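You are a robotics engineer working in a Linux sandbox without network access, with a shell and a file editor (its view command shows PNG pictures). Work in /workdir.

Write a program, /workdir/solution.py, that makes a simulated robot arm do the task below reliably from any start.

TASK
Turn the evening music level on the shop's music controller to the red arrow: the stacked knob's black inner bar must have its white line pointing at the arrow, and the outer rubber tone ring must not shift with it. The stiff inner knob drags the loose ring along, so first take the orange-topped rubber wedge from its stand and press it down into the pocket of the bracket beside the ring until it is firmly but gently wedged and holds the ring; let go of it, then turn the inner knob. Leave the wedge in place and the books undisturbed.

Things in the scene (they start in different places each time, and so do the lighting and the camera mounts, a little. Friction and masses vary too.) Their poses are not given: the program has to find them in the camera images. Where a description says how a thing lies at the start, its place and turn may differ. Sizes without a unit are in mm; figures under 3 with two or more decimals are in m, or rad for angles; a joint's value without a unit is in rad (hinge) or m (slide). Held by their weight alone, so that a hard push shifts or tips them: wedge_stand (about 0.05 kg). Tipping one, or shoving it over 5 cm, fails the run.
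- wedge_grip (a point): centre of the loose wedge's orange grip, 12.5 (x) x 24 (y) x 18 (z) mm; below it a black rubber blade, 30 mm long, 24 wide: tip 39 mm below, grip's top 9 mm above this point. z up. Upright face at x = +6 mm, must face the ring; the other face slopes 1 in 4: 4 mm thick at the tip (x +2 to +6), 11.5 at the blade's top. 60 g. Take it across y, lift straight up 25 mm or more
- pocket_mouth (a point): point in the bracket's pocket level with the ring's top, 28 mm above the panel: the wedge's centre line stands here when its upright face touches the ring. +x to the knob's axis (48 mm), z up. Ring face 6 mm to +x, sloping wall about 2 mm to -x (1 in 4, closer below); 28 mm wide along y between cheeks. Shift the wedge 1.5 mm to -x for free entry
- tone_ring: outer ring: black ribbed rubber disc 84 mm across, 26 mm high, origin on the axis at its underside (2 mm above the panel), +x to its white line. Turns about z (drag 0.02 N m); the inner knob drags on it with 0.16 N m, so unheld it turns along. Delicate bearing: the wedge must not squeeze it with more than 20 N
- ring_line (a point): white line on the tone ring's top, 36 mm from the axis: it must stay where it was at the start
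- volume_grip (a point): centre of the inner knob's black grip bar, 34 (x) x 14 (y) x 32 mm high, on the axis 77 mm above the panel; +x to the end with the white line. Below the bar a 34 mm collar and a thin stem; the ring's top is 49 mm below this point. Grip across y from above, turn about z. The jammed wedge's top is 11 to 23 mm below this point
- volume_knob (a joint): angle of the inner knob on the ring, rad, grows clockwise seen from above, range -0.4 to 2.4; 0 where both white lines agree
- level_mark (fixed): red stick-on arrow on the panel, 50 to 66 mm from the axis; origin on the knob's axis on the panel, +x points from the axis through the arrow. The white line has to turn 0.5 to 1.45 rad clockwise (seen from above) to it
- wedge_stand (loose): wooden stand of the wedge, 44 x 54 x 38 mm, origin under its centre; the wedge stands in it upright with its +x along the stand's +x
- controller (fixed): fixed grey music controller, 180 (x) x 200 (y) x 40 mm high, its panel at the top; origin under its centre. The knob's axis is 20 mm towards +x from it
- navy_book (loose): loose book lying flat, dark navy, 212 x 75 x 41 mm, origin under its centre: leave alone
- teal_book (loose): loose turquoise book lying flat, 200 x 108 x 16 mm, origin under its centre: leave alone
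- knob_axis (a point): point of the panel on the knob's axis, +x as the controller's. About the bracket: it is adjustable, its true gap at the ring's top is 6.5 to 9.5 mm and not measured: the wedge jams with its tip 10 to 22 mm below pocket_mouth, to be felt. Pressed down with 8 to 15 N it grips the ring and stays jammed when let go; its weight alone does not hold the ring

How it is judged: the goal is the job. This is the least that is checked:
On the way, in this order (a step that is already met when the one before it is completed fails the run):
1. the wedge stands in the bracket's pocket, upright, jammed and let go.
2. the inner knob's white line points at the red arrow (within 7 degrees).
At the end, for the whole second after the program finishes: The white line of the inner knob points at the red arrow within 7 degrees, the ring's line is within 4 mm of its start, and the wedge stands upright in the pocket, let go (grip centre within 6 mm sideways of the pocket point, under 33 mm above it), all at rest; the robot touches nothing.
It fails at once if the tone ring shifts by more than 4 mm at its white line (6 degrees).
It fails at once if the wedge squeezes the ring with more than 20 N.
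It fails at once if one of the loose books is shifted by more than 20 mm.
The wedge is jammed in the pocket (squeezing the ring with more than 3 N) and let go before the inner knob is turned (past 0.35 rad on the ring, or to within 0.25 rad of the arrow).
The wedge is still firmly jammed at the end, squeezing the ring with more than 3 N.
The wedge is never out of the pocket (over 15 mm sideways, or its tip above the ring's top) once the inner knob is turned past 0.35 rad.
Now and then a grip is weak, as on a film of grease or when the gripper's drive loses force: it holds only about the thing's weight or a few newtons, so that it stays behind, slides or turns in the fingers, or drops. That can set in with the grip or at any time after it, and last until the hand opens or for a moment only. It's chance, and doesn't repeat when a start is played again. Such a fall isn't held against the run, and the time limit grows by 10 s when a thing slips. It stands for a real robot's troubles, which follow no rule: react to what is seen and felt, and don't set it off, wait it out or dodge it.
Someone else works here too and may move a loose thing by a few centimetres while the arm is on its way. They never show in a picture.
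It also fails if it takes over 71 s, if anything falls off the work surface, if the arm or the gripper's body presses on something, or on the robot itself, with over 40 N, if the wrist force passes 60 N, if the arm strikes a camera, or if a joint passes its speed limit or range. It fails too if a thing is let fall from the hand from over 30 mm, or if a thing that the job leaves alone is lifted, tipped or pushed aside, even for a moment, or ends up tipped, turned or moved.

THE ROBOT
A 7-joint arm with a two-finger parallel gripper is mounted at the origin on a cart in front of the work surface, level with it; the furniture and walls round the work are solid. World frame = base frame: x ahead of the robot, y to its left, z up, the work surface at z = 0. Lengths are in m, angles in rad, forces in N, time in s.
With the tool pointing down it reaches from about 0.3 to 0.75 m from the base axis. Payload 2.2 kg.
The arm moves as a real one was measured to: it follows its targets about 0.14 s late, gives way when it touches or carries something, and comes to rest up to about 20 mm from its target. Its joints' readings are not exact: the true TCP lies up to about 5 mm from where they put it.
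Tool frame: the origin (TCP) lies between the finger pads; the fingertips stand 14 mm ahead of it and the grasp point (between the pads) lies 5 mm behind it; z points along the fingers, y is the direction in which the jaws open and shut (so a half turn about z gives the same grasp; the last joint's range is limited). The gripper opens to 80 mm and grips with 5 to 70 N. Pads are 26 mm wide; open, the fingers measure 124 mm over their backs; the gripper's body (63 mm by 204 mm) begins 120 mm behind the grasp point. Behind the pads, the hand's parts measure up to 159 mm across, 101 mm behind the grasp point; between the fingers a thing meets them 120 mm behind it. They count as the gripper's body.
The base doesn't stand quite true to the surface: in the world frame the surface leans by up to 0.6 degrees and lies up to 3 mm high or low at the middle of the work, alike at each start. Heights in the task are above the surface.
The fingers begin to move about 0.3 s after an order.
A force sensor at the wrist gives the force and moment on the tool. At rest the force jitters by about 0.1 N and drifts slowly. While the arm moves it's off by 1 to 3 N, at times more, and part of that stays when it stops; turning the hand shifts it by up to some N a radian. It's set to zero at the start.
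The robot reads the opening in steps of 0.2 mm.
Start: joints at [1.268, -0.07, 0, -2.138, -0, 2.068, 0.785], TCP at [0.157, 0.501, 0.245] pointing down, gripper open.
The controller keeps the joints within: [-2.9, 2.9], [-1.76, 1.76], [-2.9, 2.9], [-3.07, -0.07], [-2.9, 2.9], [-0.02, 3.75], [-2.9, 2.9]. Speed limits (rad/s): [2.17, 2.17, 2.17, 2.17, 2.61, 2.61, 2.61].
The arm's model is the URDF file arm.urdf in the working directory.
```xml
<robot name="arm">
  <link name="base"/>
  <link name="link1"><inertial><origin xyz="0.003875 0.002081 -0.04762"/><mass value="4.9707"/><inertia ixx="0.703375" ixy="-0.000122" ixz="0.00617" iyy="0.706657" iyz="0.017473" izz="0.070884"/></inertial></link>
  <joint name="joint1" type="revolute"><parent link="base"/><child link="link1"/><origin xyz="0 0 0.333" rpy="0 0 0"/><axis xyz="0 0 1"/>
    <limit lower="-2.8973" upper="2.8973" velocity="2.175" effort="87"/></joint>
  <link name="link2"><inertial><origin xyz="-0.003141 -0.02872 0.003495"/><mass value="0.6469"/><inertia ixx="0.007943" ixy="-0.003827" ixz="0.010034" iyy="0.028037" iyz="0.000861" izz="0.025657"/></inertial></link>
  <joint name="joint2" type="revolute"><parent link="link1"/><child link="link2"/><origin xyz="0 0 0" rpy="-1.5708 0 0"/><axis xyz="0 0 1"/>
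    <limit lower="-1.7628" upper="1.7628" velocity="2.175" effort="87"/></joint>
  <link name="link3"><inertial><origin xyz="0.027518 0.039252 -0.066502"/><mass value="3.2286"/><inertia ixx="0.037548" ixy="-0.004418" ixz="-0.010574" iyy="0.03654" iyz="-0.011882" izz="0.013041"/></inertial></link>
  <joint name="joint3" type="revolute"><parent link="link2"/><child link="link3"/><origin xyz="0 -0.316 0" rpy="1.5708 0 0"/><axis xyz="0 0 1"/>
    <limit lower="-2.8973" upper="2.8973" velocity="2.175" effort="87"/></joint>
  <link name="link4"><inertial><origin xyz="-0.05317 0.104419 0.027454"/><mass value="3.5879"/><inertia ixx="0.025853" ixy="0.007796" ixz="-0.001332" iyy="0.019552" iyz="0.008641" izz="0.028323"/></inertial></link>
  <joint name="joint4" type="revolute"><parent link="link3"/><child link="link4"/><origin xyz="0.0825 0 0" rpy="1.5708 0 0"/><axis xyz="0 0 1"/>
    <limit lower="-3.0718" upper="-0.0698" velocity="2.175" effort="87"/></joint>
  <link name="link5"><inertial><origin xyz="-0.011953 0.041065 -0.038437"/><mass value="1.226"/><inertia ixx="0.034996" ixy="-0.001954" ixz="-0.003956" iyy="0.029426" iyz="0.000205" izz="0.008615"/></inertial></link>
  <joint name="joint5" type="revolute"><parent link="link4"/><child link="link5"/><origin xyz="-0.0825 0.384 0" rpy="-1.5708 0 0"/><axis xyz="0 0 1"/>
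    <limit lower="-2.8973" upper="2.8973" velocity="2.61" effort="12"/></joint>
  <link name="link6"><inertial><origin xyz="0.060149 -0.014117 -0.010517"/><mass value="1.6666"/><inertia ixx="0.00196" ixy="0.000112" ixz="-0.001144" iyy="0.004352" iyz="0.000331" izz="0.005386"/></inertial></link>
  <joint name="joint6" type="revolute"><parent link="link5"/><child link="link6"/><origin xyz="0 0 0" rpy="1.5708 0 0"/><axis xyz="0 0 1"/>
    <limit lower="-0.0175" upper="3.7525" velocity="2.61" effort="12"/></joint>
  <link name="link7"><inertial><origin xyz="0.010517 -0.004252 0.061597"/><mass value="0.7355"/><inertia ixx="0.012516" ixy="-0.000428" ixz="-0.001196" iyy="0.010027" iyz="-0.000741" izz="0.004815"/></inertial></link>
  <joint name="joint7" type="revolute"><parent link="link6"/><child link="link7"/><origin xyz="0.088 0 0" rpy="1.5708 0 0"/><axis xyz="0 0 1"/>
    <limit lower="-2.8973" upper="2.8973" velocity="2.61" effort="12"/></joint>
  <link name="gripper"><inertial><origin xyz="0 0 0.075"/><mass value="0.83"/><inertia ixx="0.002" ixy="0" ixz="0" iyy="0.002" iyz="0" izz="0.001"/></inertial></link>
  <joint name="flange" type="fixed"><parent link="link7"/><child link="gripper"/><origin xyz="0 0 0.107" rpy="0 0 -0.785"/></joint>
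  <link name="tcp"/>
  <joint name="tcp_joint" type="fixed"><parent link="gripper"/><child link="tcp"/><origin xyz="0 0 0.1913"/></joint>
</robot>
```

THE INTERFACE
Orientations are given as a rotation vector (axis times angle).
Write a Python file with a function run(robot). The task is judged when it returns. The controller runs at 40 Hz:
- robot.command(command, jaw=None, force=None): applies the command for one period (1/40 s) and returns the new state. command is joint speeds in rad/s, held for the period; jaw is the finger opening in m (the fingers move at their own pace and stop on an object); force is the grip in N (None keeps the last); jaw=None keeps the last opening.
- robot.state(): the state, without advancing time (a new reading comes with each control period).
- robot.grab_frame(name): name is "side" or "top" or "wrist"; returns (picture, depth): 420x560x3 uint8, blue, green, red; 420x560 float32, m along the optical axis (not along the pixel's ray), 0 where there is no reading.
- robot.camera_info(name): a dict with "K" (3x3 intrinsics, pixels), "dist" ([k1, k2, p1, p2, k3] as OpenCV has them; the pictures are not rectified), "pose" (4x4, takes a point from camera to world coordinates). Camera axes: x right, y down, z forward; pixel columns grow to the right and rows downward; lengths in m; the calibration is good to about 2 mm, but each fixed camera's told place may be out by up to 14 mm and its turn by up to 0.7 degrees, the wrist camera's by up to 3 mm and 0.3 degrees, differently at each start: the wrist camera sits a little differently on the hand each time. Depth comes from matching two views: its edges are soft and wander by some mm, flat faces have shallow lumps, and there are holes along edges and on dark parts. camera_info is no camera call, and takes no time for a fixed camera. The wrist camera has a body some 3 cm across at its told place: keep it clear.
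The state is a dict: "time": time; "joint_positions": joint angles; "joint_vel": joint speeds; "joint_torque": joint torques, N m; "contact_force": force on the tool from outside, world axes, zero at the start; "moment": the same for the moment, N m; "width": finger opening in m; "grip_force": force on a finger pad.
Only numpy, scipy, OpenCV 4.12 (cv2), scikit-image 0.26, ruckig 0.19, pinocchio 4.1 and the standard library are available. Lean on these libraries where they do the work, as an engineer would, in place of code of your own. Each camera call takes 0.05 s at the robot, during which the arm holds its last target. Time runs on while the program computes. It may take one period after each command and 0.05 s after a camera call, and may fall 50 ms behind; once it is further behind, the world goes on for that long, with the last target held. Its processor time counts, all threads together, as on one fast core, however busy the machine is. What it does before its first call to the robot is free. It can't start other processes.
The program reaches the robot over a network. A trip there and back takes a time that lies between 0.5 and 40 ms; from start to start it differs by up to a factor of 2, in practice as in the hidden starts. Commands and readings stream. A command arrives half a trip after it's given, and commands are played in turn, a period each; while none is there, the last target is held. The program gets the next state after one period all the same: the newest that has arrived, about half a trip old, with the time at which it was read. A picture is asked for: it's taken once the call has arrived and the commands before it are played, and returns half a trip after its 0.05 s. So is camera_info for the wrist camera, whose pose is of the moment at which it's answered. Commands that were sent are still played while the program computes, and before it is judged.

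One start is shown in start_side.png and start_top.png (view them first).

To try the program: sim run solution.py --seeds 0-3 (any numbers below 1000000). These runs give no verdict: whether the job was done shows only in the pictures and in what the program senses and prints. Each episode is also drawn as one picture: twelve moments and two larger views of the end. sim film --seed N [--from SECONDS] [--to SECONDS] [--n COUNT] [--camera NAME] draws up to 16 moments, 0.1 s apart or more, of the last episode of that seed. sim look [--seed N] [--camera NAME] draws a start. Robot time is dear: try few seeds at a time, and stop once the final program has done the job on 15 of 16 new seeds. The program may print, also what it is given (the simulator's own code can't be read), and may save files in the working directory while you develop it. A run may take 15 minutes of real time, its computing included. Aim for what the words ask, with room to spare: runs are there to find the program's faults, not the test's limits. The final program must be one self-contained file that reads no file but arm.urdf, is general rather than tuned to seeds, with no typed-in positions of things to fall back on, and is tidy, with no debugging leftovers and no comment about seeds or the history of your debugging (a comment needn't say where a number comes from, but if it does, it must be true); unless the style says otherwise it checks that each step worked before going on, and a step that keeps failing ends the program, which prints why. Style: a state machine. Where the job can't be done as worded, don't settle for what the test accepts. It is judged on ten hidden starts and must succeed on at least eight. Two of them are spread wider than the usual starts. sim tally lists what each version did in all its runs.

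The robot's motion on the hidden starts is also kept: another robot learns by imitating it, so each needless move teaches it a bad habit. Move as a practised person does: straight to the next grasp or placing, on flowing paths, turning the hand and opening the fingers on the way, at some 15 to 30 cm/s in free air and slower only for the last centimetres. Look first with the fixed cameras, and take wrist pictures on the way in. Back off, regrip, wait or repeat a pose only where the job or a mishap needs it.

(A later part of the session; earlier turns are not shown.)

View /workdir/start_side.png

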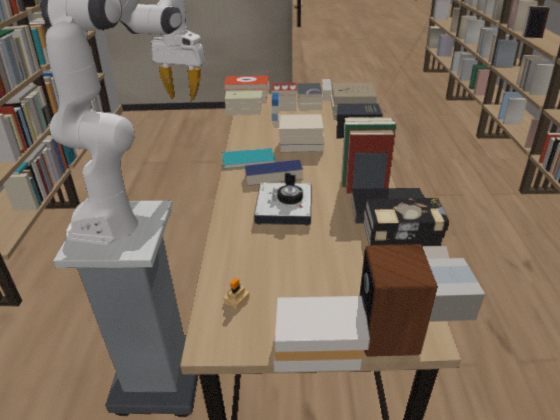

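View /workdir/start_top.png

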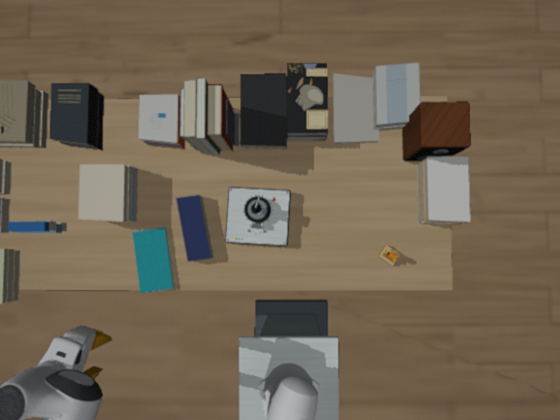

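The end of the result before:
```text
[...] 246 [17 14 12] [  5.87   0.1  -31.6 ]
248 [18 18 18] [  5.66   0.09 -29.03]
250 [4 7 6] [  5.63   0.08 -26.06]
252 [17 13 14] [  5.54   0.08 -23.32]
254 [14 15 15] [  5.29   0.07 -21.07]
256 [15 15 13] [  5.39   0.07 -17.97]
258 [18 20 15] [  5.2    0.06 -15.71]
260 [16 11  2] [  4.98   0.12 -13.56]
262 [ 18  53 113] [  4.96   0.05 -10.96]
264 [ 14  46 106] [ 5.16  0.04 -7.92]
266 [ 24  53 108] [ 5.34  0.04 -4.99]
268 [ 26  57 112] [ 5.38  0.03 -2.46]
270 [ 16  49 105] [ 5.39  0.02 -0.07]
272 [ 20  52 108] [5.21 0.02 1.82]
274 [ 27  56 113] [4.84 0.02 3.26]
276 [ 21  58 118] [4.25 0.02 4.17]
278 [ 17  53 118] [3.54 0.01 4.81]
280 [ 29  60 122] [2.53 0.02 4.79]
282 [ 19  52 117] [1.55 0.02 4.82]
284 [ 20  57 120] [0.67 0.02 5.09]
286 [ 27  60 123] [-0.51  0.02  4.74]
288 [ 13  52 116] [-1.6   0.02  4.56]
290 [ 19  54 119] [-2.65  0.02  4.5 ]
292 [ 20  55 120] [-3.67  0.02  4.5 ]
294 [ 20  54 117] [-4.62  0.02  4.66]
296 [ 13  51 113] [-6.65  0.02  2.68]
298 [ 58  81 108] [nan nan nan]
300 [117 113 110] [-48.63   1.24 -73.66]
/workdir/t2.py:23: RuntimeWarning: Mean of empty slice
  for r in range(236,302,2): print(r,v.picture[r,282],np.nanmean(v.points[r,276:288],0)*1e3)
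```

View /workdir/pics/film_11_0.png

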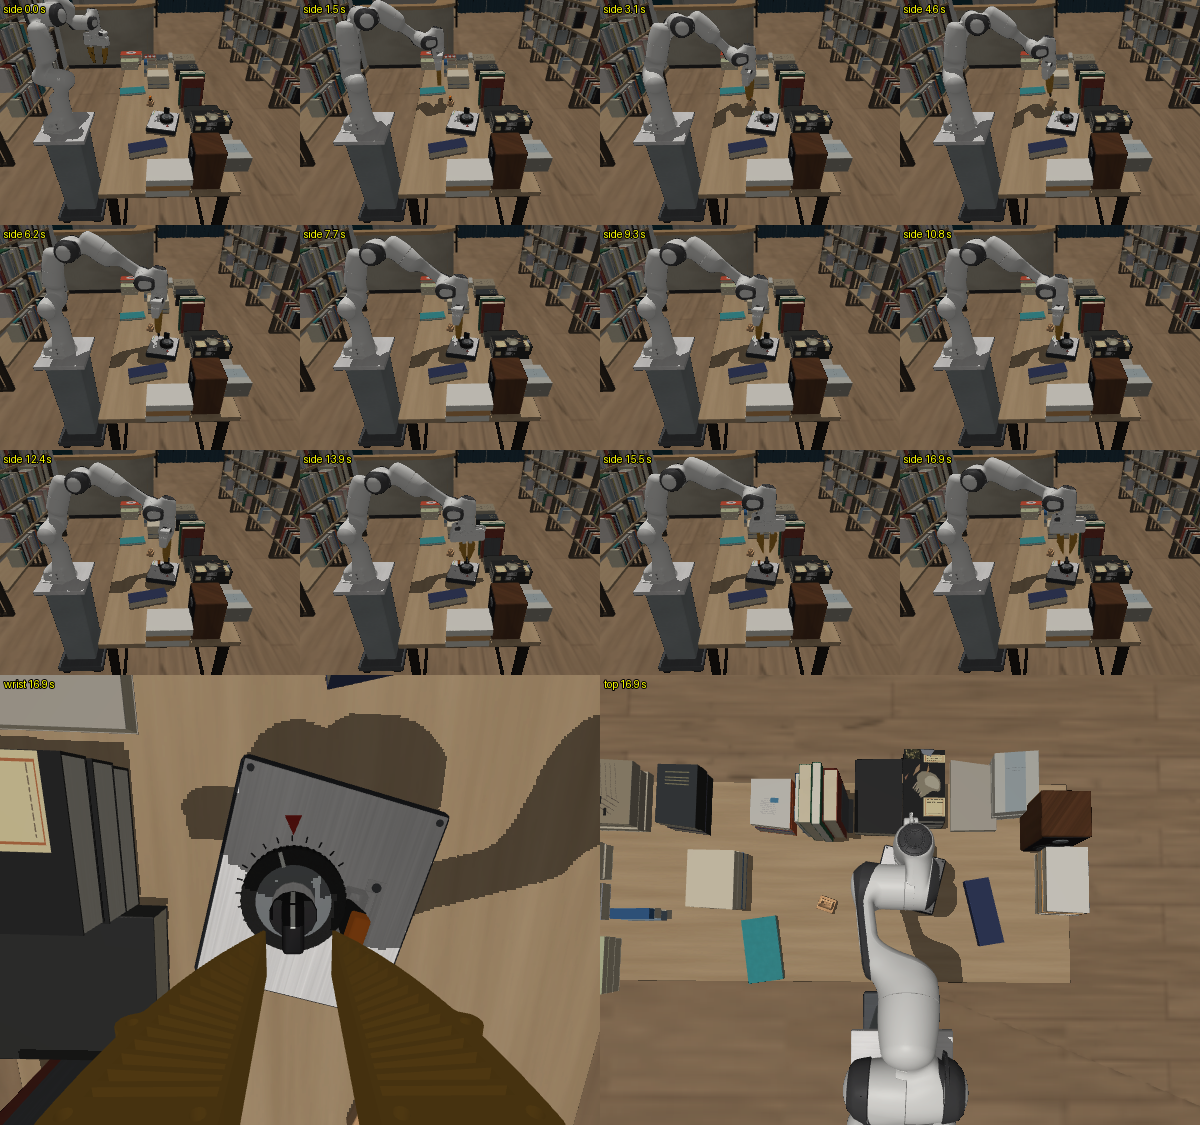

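```bash
cd /workdir; sim film --seed 0 --from 12.8 --to 14.3 --n 12 --camera wrist; cat > t3.py <<'E'
exec(open('t2.py').read().split("if __name__")[0])
R_,fr,view=load(sys.argv[1])
Vs=[view(k,True) for k in (3,4,5,6,7)]
for r in range(236,302,1): print(r,Vs[2].picture[r,274:290].mean(0).round(),*[np.nanmean(v.points[r,272:292],0)[[0,2]]*1e3 for v in Vs])
cv2.imwrite('pics/a.png',np.hstack([cv2.resize(cv2.convertScaleAbs(v.picture[220:310,240:330],alpha=2),None,fx=6,fy=6,interpolation=cv2.INTER_NEAREST) for v in Vs[:3]]))
E
python3 t3.py 0 2>/dev/null
```

```text
picture: /workdir/pics/part_0_0.png
```

```bash
cd /workdir; sed -i "1s/.*/exec(open('t2.py').read().rsplit('if __name__',1)[0])/" t3.py; python3 -W ignore t3.py 0
```

View /workdir/pics/part_0_0.png

View /workdir/pics/a.png

```text
236 [110. 108. 106.] [ 13.01 -27.33] [ -23.54 -136.79] [  3.15 -56.87] [33.81 34.95] [33.79 34.88]
237 [117. 114. 112.] [ 12.79 -26.34] [ -15.54 -110.48] [  3.93 -52.66] [33.49 35.14] [33.47 35.08]
238 [86. 84. 82.] [ 12.45 -25.72] [ -3.3  -72.09] [  5.16 -47.17] [32.94 34.64] [33.  34.8]
239 [32. 32. 30.] [ 11.95 -25.54] [  3.21 -51.08] [  6.16 -42.48] [32.64 34.87] [32.73 35.14]
240 [9. 9. 8.] [ 11.42 -25.49] [  5.69 -42.09] [  6.47 -39.83] [32.24 34.82] [32.25 34.85]
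241 [12. 12. 11.] [ 10.97 -25.19] [  6.35 -38.47] [  6.38 -38.39] [31.36 33.41] [31.75 34.54]
242 [12. 13. 12.] [ 10.25 -25.65] [  6.28 -36.99] [  6.2  -37.21] [29.49 29.18] [31.31 34.37]
243 [14. 13. 13.] [  9.83 -25.29] [  6.2  -35.54] [  6.17 -35.63] [25.52 19.09] [30.39 32.85]
244 [16. 16. 15.] [  9.19 -25.51] [  6.17 -33.98] [  5.98 -34.51] [17.   -3.59] [27.6  26.12]
245 [14. 13. 12.] [  8.7  -25.32] [  5.97 -32.93] [  5.86 -33.24] [ 10.32 -20.82] [20.92  8.68]
246 [16. 15. 16.] [  8.1  -25.44] [  5.86 -31.62] [  5.89 -31.56] [  7.25 -27.79] [ 12.39 -13.61]
247 [13. 12. 11.] [  7.33 -26.01] [  5.77 -30.3 ] [  5.78 -30.27] [  6.16 -29.23] [  7.27 -26.19]
248 [15. 14. 13.] [  6.67 -26.3 ] [  5.68 -28.99] [  5.65 -29.06] [  5.85 -28.51] [  5.48 -29.53]
249 [14. 13. 13.] [  6.07 -26.38] [  5.62 -27.61] [  5.66 -27.49] [  5.97 -26.67] [  5.12 -28.96]
250 [13. 12. 12.] [  5.8 -25.6] [  5.61 -26.12] [  5.65 -26.02] [  5.75 -25.73] [  4.98 -27.79]
251 [14. 15. 13.] [  5.69 -24.39] [  5.52 -24.85] [  5.61 -24.62] [  5.71 -24.34] [  5.02 -26.18]
252 [16. 15. 14.] [  5.75 -22.77] [  5.46 -23.54] [  5.51 -23.4 ] [  5.73 -22.82] [  5.16 -24.31]
253 [13. 12. 12.] [  5.72 -21.4 ] [  5.41 -22.19] [  5.46 -22.08] [  5.71 -21.41] [  5.13 -22.93]
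254 [14. 14. 13.] [  5.63 -20.19] [  5.38 -20.84] [  5.36 -20.9 ] [  5.65 -20.14] [  5.1  -21.57]
255 [14. 13. 13.] [  5.59 -18.87] [  5.36 -19.47] [  5.31 -19.59] [  5.48 -19.16] [  5.09 -20.15]
256 [12. 14. 12.] [  5.56 -17.53] [  5.2  -18.47] [  5.37 -18.04] [  5.54 -17.59] [  5.09 -18.75]
257 [15. 14. 14.] [  5.45 -16.44] [  5.18 -17.13] [  5.17 -17.16] [  5.45 -16.44] [  5.03 -17.51]
258 [13. 13. 13.] [  5.33 -15.38] [  5.19 -15.72] [  5.21 -15.67] [  5.44 -15.1 ] [  5.07 -16.05]
259 [14. 11.  9.] [  5.24 -14.23] [  4.99 -14.88] [  5.05 -14.73] [  5.18 -14.4 ] [  4.96 -14.94]
260 [13.  8.  2.] [  5.25 -12.88] [  5.1  -13.27] [  5.   -13.51] [  5.02 -13.47] [  4.91 -13.72]
261 [18. 46. 97.] [  5.28 -11.49] [  4.91 -12.41] [  4.88 -12.48] [  5.2  -11.68] [  5.01 -12.15]
262 [ 22.  56. 116.] [ 5.37 -9.96] [  5.03 -10.79] [  5.02 -10.82] [  5.21 -10.35] [  5.07 -10.7 ]
263 [ 20.  51. 108.] [ 5.39 -8.62] [ 5.15 -9.22] [ 5.17 -9.17] [ 5.31 -8.82] [ 5.16 -9.19]
264 [ 20.  51. 108.] [ 5.26 -7.69] [ 5.22 -7.76] [ 5.26 -7.68] [ 5.26 -7.68] [ 5.13 -8.  ]
265 [ 22.  51. 107.] [ 5.38 -6.14] [ 5.25 -6.45] [ 5.16 -6.67] [ 5.29 -6.35] [ 5.12 -6.75]
266 [ 20.  52. 108.] [ 5.34 -4.99] [ 5.33 -5.02] [ 5.41 -4.82] [ 5.29 -5.12] [ 5.15 -5.45]
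267 [ 20.  53. 108.] [ 5.42 -3.58] [ 5.28 -3.92] [ 5.35 -3.75] [ 5.31 -3.85] [ 5.25 -3.98]
268 [ 21.  52. 108.] [ 5.4  -2.42] [ 5.35 -2.53] [ 5.36 -2.51] [ 5.48 -2.22] [ 5.22 -2.84]
269 [ 20.  52. 108.] [ 5.36 -1.32] [ 5.41 -1.2 ] [ 5.25 -1.58] [ 5.36 -1.32] [ 5.31 -1.43]
270 [ 20.  52. 108.] [ 5.33 -0.2 ] [ 5.42 -0.01] [ 5.3  -0.28] [ 5.32 -0.24] [ 5.21 -0.49]
271 [ 20.  53. 108.] [5.31 0.91] [5.36 1.02] [5.26 0.79] [5.2  0.67] [5.26 0.8 ]
272 [ 20.  52. 107.] [5.33 2.11] [5.35 2.14] [5.22 1.86] [5.25 1.93] [5.27 1.96]
273 [ 19.  51. 107.] [5.17 2.87] [5.29 3.15] [5.07 2.66] [5.12 2.77] [5.08 2.68]
274 [ 22.  54. 110.] [4.87 3.33] [5.03 3.7 ] [4.87 3.32] [4.96 3.53] [4.89 3.39]
275 [ 23.  56. 116.] [4.63 3.91] [4.69 4.04] [4.64 3.93] [4.61 3.87] [4.55 3.74]
276 [ 23.  57. 120.] [4.19 4.05] [4.26 4.2 ] [4.21 4.08] [4.31 4.31] [4.24 4.16]
277 [ 22.  57. 119.] [3.91 4.53] [3.94 4.6 ] [3.99 4.71] [3.93 4.58] [3.87 4.45]
278 [ 23.  57. 121.] [3.54 4.8 ] [3.36 4.42] [3.5  4.71] [3.44 4.58] [3.39 4.49]
279 [ 23.  58. 120.] [2.98 4.67] [2.94 4.58] [3.02 4.76] [2.96 4.62] [3.03 4.78]
280 [ 24.  59. 121.] [2.53 4.79] [2.49 4.7 ] [2.46 4.64] [2.51 4.74] [2.44 4.59]
281 [ 24.  59. 121.] [1.98 4.68] [2.09 4.91] [2.09 4.91] [2.12 4.97] [2.04 4.79]
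282 [ 23.  58. 120.] [1.47 4.67] [1.45 4.61] [1.53 4.78] [1.66 5.07] [1.53 4.79]
283 [ 24.  59. 121.] [1.03 4.78] [1.   4.73] [1.08 4.9 ] [1.02 4.77] [1.08 4.89]
284 [ 21.  58. 120.] [0.61 4.96] [0.64 5.03] [0.57 4.87] [0.49 4.72] [0.59 4.92]
285 [ 22.  58. 120.] [-0.01  4.72] [-0.04  4.66] [0.11 4.98] [-0.05  4.63] [-0.    4.73]
286 [ 23.  57. 121.] [-0.58  4.59] [-0.59  4.57] [-0.62  4.51] [-0.45  4.86] [-0.61  4.51]
287 [ 24.  58. 121.] [-1.08  4.6 ] [-1.06  4.64] [-1.05  4.67] [-0.98  4.79] [-1.01  4.74]
288 [ 24.  58. 121.] [-1.54  4.69] [-1.53  4.72] [-1.59  4.59] [-1.53  4.71] [-1.46  4.85]
289 [ 24.  58. 121.] [-2.05  4.69] [-2.15  4.49] [-2.12  4.55] [-2.03  4.72] [-2.13  4.52]
290 [ 22.  56. 120.] [-2.74  4.33] [-2.6   4.61] [-2.61  4.58] [-2.51  4.79] [-2.53  4.75]
291 [ 22.  56. 120.] [-3.29  4.23] [-3.19  4.43] [-3.08  4.66] [-3.05  4.72] [-3.13  4.56]
292 [ 22.  57. 120.] [-3.77  4.31] [-3.65  4.55] [-3.6   4.64] [-3.42  5.01] [-3.7   4.44]
293 [ 23.  57. 120.] [-4.02  4.82] [-4.24  4.4 ] [-4.26  4.34] [-4.1   4.67] [-4.17  4.52]
294 [ 23.  58. 121.] [-4.61  4.67] [-4.72  4.45] [-4.73  4.44] [-4.58  4.72] [-4.59  4.72]
295 [ 23.  57. 121.] [-5.36  4.2 ] [-5.31  4.3 ] [-5.22  4.47] [-5.11  4.7 ] [-5.27  4.38]
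296 [ 20.  56. 118.] [-6.6   2.79] [-7.79  0.44] [-6.99  2.01] [-6.02  3.92] [-6.24  3.5 ]
297 [ 12.  49. 115.] [-7.89  1.28] [-17.34 -17.13] [-11.15  -5.08] [-8.88 -0.64] [-9.33 -1.52]
298 [ 74.  90. 106.] [-12.47  -6.56] [-50.57 -80.38] [-30.43 -41.34] [-17.52 -16.34] [-26.55 -33.84]
299 [125. 118. 110.] [-28.22 -35.83] [ -83.85 -142.96] [-46.16 -70.37] [-32.79 -44.62] [-30.61 -40.43]
300 [116. 112. 109.] [-38.15 -53.6 ] [-100.78 -173.48] [-49.33 -75.  ] [-38.91 -55.06] [-38.54 -54.36]
301 [111. 108. 105.] [-42.99 -61.48] [-107.37 -183.97] [-51.51 -77.7 ] [-41.37 -58.41] [-41.54 -58.73]
```

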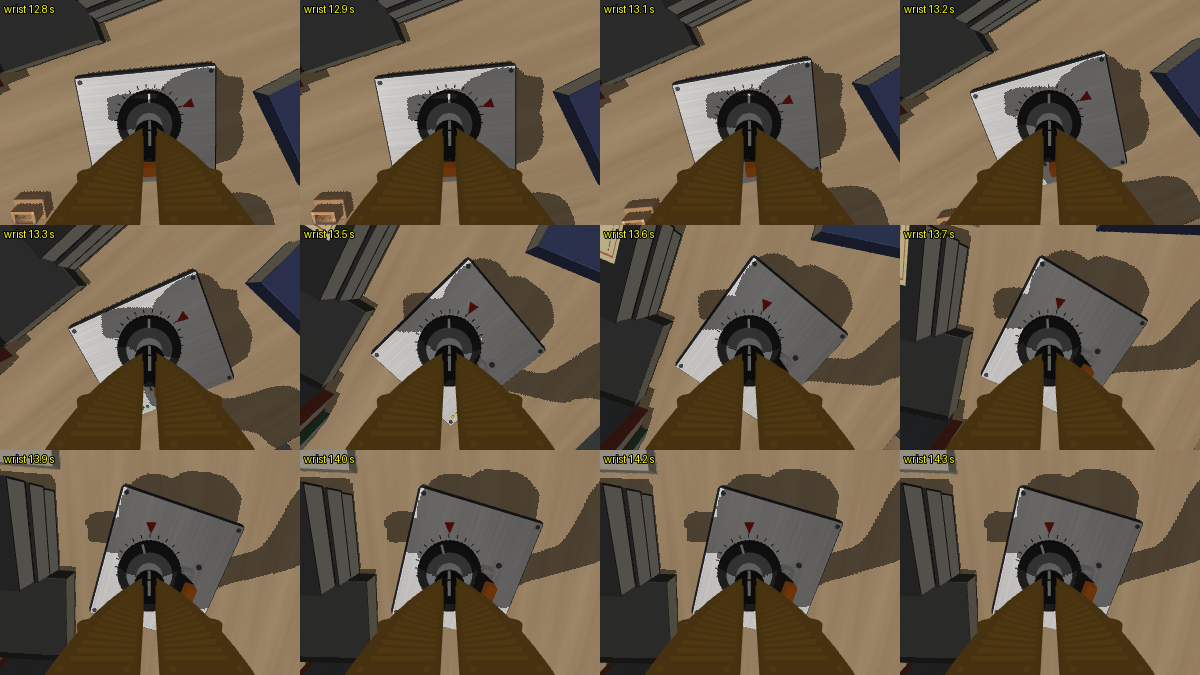

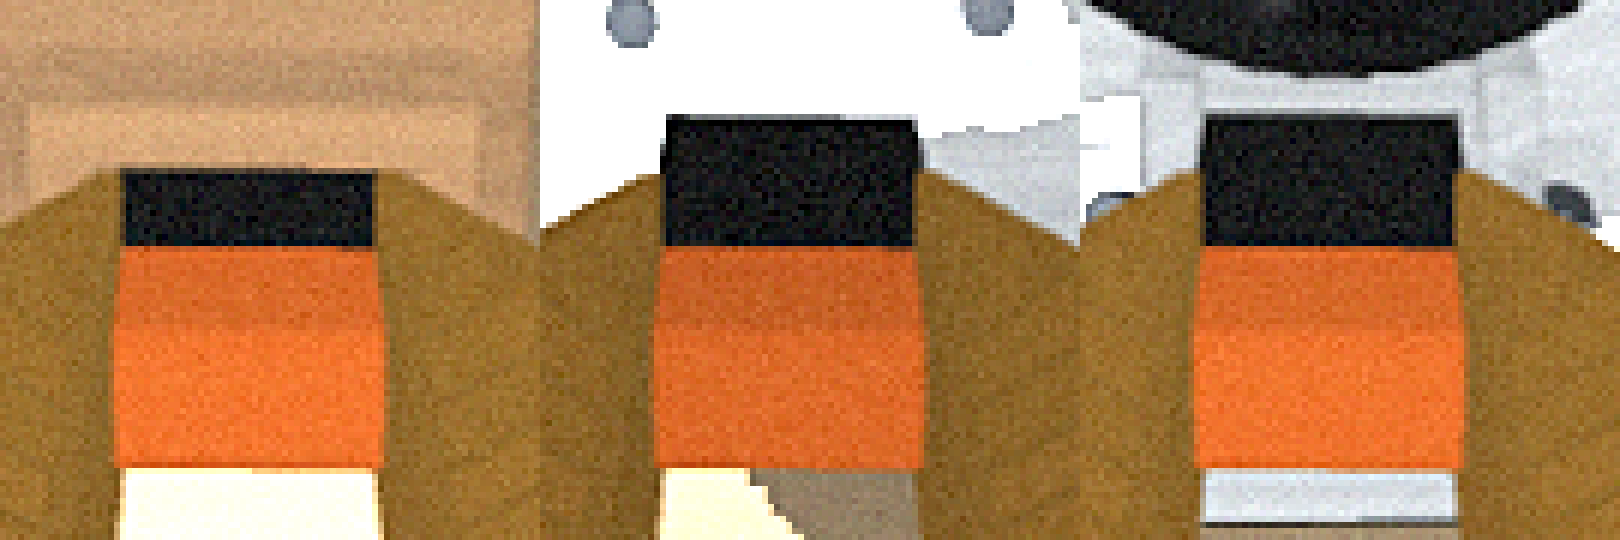

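```bash
cd /workdir; python3 - <<'E'
s=open('p_job.py').read()
a=s.index("        def entry(above):");b=s.index("def run(robot)")
body='''        a0 = axis.copy()
        for dp, F in ((0.0, 12), (0.02, 12), (-0.02, 12), (0.04, 12), (0.01, 14.5)):
            def entry(above):
                centre, pitch, r = self.held(); LOG('held', centre, pitch, r)
                edge = centre + pin.rpy.rpyToMatrix(0, pitch, 0) @ BLADE_EDGE
                goal = axis - (RING_RADIUS + ENTRY_SHIFT) * heading(pyaw) + (RING_TOP + above) * UP
                return hand_pose(goal - pin.rpy.rpyToMatrix(0, dp - 0.02 - pitch, pyaw) @ edge, pyaw, dp - 0.02 - pitch)
            LOG('TRIAL', dp, F)
            arm.move(entry(8 * MM), least=0.8)
            arm.run()
            view = self.look()
            axis = find_axis(view, axis)
            mouth = entry(0)
            arm.move(mouth + [0, 0, 5 * MM, 0, 0], least=0.35)
            arm.run(0.1)
            arm.tare(); m0 = arm.state['moment'].copy()
            shifted = False
            speed = 0
            while arm.force[2] < 3:
                depth = mouth[2] - arm.tcp()[2, 3]
                speed = min(speed + 0.1 * DT, 0.02)
                arm.base[2] -= speed * DT
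                if depth > 3 * MM and not shifted:
                    shifted = True
                    arm.move(arm.goal + np.r_[(ENTRY_SHIFT - 0.3 * MM) * heading(pyaw), 0, 0], least=0.35)
                arm.tick()
                if depth > 26 * MM:
                    return
            arm.stop(); arm.soft = True
            LOG('touch', (arm.measured_pose() - mouth) * 1e3, arm.force, arm.state['moment'] - m0)
            for goal, n in ((F, 45), (0.5, 35)):
                for i in range(n):
                    f = arm.force
                    arm.push[2] -= DT * np.clip(5 * (goal - f[2]), -25, 25)
                    arm.push[:2] += DT * 3 * f[:2]
                    arm.tick()
                LOG('pressed', (arm.measured_pose() - mouth) * 1e3, arm.force, arm.state['moment'] - m0)
            view = self.look(); g = find_standing_grip(view, arm.goal[:3]); LOG('wedge held', (g[0] - find_axis(view, axis)) @ pin.rpy.rpyToMatrix(0, 0, pyaw) * 1e3, g[1] - pyaw)
            arm.jaw = WEDGE_OPENING
            arm.wait(0.55)
            arm.stop(); arm.soft = False; arm.push[:] = 0
            view = self.look(); g = find_standing_grip(view, arm.goal[:3]); LOG('wedge free', (g[0] - find_axis(view, axis)) @ pin.rpy.rpyToMatrix(0, 0, pyaw) * 1e3, g[1] - pyaw)
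            back = arm.goal; back[4] = 0
            pose = back.copy(); pose[2] = axis[2] + BAR_HOLD + 0.003
            arm.move(pose, least=0.5)
            arm.run(0.1)
            view = self.look()
            axis = find_axis(view, axis); r0 = find_ring_yaw(view, axis); bar = wrap(find_bar_yaw(view, axis))
            arm.move(hand_pose(axis + BAR_HOLD * UP, bar), least=0.7)
            arm.run(0.15)
            arm.jaw = 0.0
            arm.wait(0.75)
            arm.move(hand_pose(axis + BAR_HOLD * UP, bar - 0.2), least=0.6)
            arm.run()
            arm.jaw = WEDGE_OPENING
            arm.wait(0.55)
            arm.move(pose, least=0.6); arm.run(0.1); arm.move(back, least=0.6); arm.run()
            view = self.look(); axis = find_axis(view, axis); g = find_standing_grip(view, arm.goal[:3])
            LOG('RING SHIFT', wrap(find_ring_yaw(view, axis) - r0), (g[0] - axis) @ pin.rpy.rpyToMatrix(0, 0, pyaw) * 1e3, g[1] - pyaw)
            arm.jaw = 0.0
            arm.wait(0.7); arm.tare()
            arm.move(back + [0, 0, 0.028, 0, 0], least=0.7); fm = 0
            while arm.time_left > 0: arm.tick(); fm = min(fm, arm.force[2])
            LOG('pull', fm); arm.wait(0.3)
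            view = self.look()


'''
open('x_job.py','w').write(s[:a]+body+s[b:])
E
cat p_head.py p_arm.py p_vis.py p_vis2.py x_job.py p_dev.py > exp.py; sim run exp.py --seeds 0; python3 show.py 1
```

```text
seed 0: ran (62.79 s, 0.15 s of it while the program computed)
  peaks (forces smoothed over 0.04 s; joint_speed as a share of its limit): {'wrist_N': 14.17, 'joint_speed': 0.68}
  printed:
    rec 1
seed 0 drawn, picture: /workdir/pics/film_12_0.png
1 run
1.78 grip [0.542  0.244  0.0645] -0.30535435929957 0.4786367910741371
2.42 grip [0.5423 0.2434 0.0654] -0.3129507421380566 0.5153370916450095
3.96 held (array([-0.0008,  0.0002, -0.0043]), np.float64(0.1259965516084221), array([ 0.1237, -0.1429,  0.0523, -0.0076])) 0.021335999999999997
5.58 axis [ 0.6422 -0.0181  0.0436] -0.22994996901439257 -1.527618221466872 5.964707429927234 5.966877344948336
5.58 TRIAL 0.0 12
5.58 held [-0.0009  0.0002 -0.0044] -0.01588730609158009 [-0.5914  0.6346 -0.2059  0.0405]
6.44 held [-0.001   0.     -0.0043] -0.019504688822440892 [-0.5761  0.6137 -0.1957  0.0398]
7.88 touch [  1.4928  -0.2767 -11.8834  -0.4729  -0.6108] [-1.0025 -0.2366  3.3449] [-0.0156  0.2833  0.0151]
9.01 pressed [  0.9881  -0.2709 -12.7052  -0.4722   0.2982] [ 0.6219  0.1254 11.9891] [ 0.0661 -0.2832  0.0271]
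9.88 pressed [  1.7346  -0.2758 -12.225   -0.4626  -1.5661] [-1.5305 -0.806   1.25  ] [-0.1676  0.3826  0.0254]
9.88 wedge held [-48.3493   0.102   54.6949] -0.02829011360173983
10.50 wedge free [-47.5985   0.2635  54.4957] 0.014289981909632377
14.58 RING SHIFT -0.2045116764278605 [-47.4771   0.4578  54.3717] -0.0011690784850105773
16.05 pull -2.733360541725243
16.35 TRIAL 0.02 12
16.35 held [-0.001   0.0002 -0.0062] 0.01856605376920221 [-0.5766  0.629  -0.2118  0.0389]
17.24 held [-0.001   0.0002 -0.0062] 0.019461586761496313 [-0.5803  0.6356 -0.2149  0.0383]
18.61 touch [  1.576   -0.1776 -12.7814   0.2531  -1.8399] [-0.7707 -0.0774  4.5306] [-0.0267  0.3453  0.0061]
19.73 pressed [  1.0707  -0.1312 -13.2777   0.3976  -0.9172] [ 0.434   0.0143 11.9327] [-0.0253 -0.169  -0.0011]
20.61 pressed [  1.5516  -0.1354 -12.7971   0.3999  -1.9423] [-0.2495 -0.2509  0.859 ] [-0.1239  0.1105 -0.0056]
20.61 wedge held [-47.8645  -0.1078  54.293 ] -0.011989410566946579
21.22 wedge free [-47.5293   0.2069  54.2843] 0.005411474000797223
25.43 RING SHIFT -0.20053657813075887 [-47.7579   0.4802  54.2297] -0.010449253875688957
26.91 pull -4.0780680247706345
27.21 TRIAL -0.02 12
27.21 held [-0.0014  0.0002 -0.0076] 0.0172503818458353 [-0.6358  0.6919 -0.2299  0.0415]
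28.10 held [-0.0014  0.0002 -0.0076] 0.01853873337463536 [-0.6332  0.6948 -0.2356  0.041 ]
29.42 touch [  1.5773   0.1269 -11.1176   0.9085  -2.4991] [-0.4196 -0.2792  3.2741] [-0.086   0.1681 -0.0106]
30.54 pressed [  0.9979   0.1325 -11.8994   0.9312  -1.0537] [ 0.8825 -0.0225 11.7876] [ 0.0108 -0.3952  0.0007]
31.42 pressed [  1.8522   0.0659 -11.349    0.8202  -3.2027] [-0.5626 -0.1737  1.2521] [-0.0093  0.2579 -0.0044]
31.42 wedge held [-49.1423   0.036   55.5207] -0.02076752307012797
32.03 wedge free [-47.4879   0.686   54.3853] -0.031600296456824606
36.42 RING SHIFT -0.2003813419585363 [-47.55     0.7748  54.3364] -0.035409804599095485
37.91 pull -2.724668510138401
38.21 TRIAL 0.04 12
38.21 held [-0.0004  0.0002 -0.0091] 0.014946232909777693 [-0.6222  0.6852 -0.2349  0.0397]
39.10 held [-0.0003  0.0002 -0.009 ] 0.014643038926039085 [-0.6155  0.6759 -0.2301  0.0394]
40.44 touch [  1.3605  -0.3706 -12.9388  -0.8228   0.1331] [-1.2798 -0.1522  4.9957] [0.0016 0.5585 0.0106]
41.57 pressed [  0.7908  -0.3796 -13.4082  -0.8524   1.2796] [-0.0501  0.4115 12.403 ] [0.1756 0.0713 0.009 ]
42.44 pressed [  0.9677  -0.3415 -12.9739  -0.7821   0.5612] [ 0.5586 -0.0871  0.392 ] [ 0.0268 -0.2278  0.0081]
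42.44 wedge held [-47.4626  -0.631   54.0786] -0.0031693215894562643
43.06 wedge free [-47.525   -0.0162  54.0089] 0.0018343343539289902
47.73 RING SHIFT -0.1977574926588872 [-47.4859   0.1324  54.0605] -0.03642821122889928
49.23 pull -4.8770733733819105
49.52 TRIAL 0.01 14.5
49.52 held [-0.0008  0.0002 -0.0088] 0.01754775703358907 [-0.6286  0.6868 -0.2307  0.0404]
50.41 held [-0.0008  0.0002 -0.0088] 0.01583409766360446 [-0.6043  0.6616 -0.2234  0.0388]
51.77 touch [  1.64    -0.2242 -12.5     -0.4721  -2.0799] [-0.5731 -0.7244  3.335 ] [-0.0992  0.27   -0.0094]
52.90 pressed [  0.895   -0.2141 -13.3787  -0.4556  -0.5293] [ 0.8154 -0.1039 14.5445] [ 0.0399 -0.3859 -0.0003]
53.77 pressed [  1.7123  -0.2496 -12.74    -0.5063  -2.2369] [-0.9052 -0.432   1.6748] [-0.0535  0.253   0.0033]
53.77 wedge held [-47.9083  -0.3418  54.3052] 0.004909867136171253
54.39 wedge free [-47.6407   0.2799  54.3498] -0.0017960092960659368
59.48 RING SHIFT -0.19815163822884685 [-47.6276   0.2849  54.2678] -0.022451603916011753
60.97 pull -2.582713905123043
```

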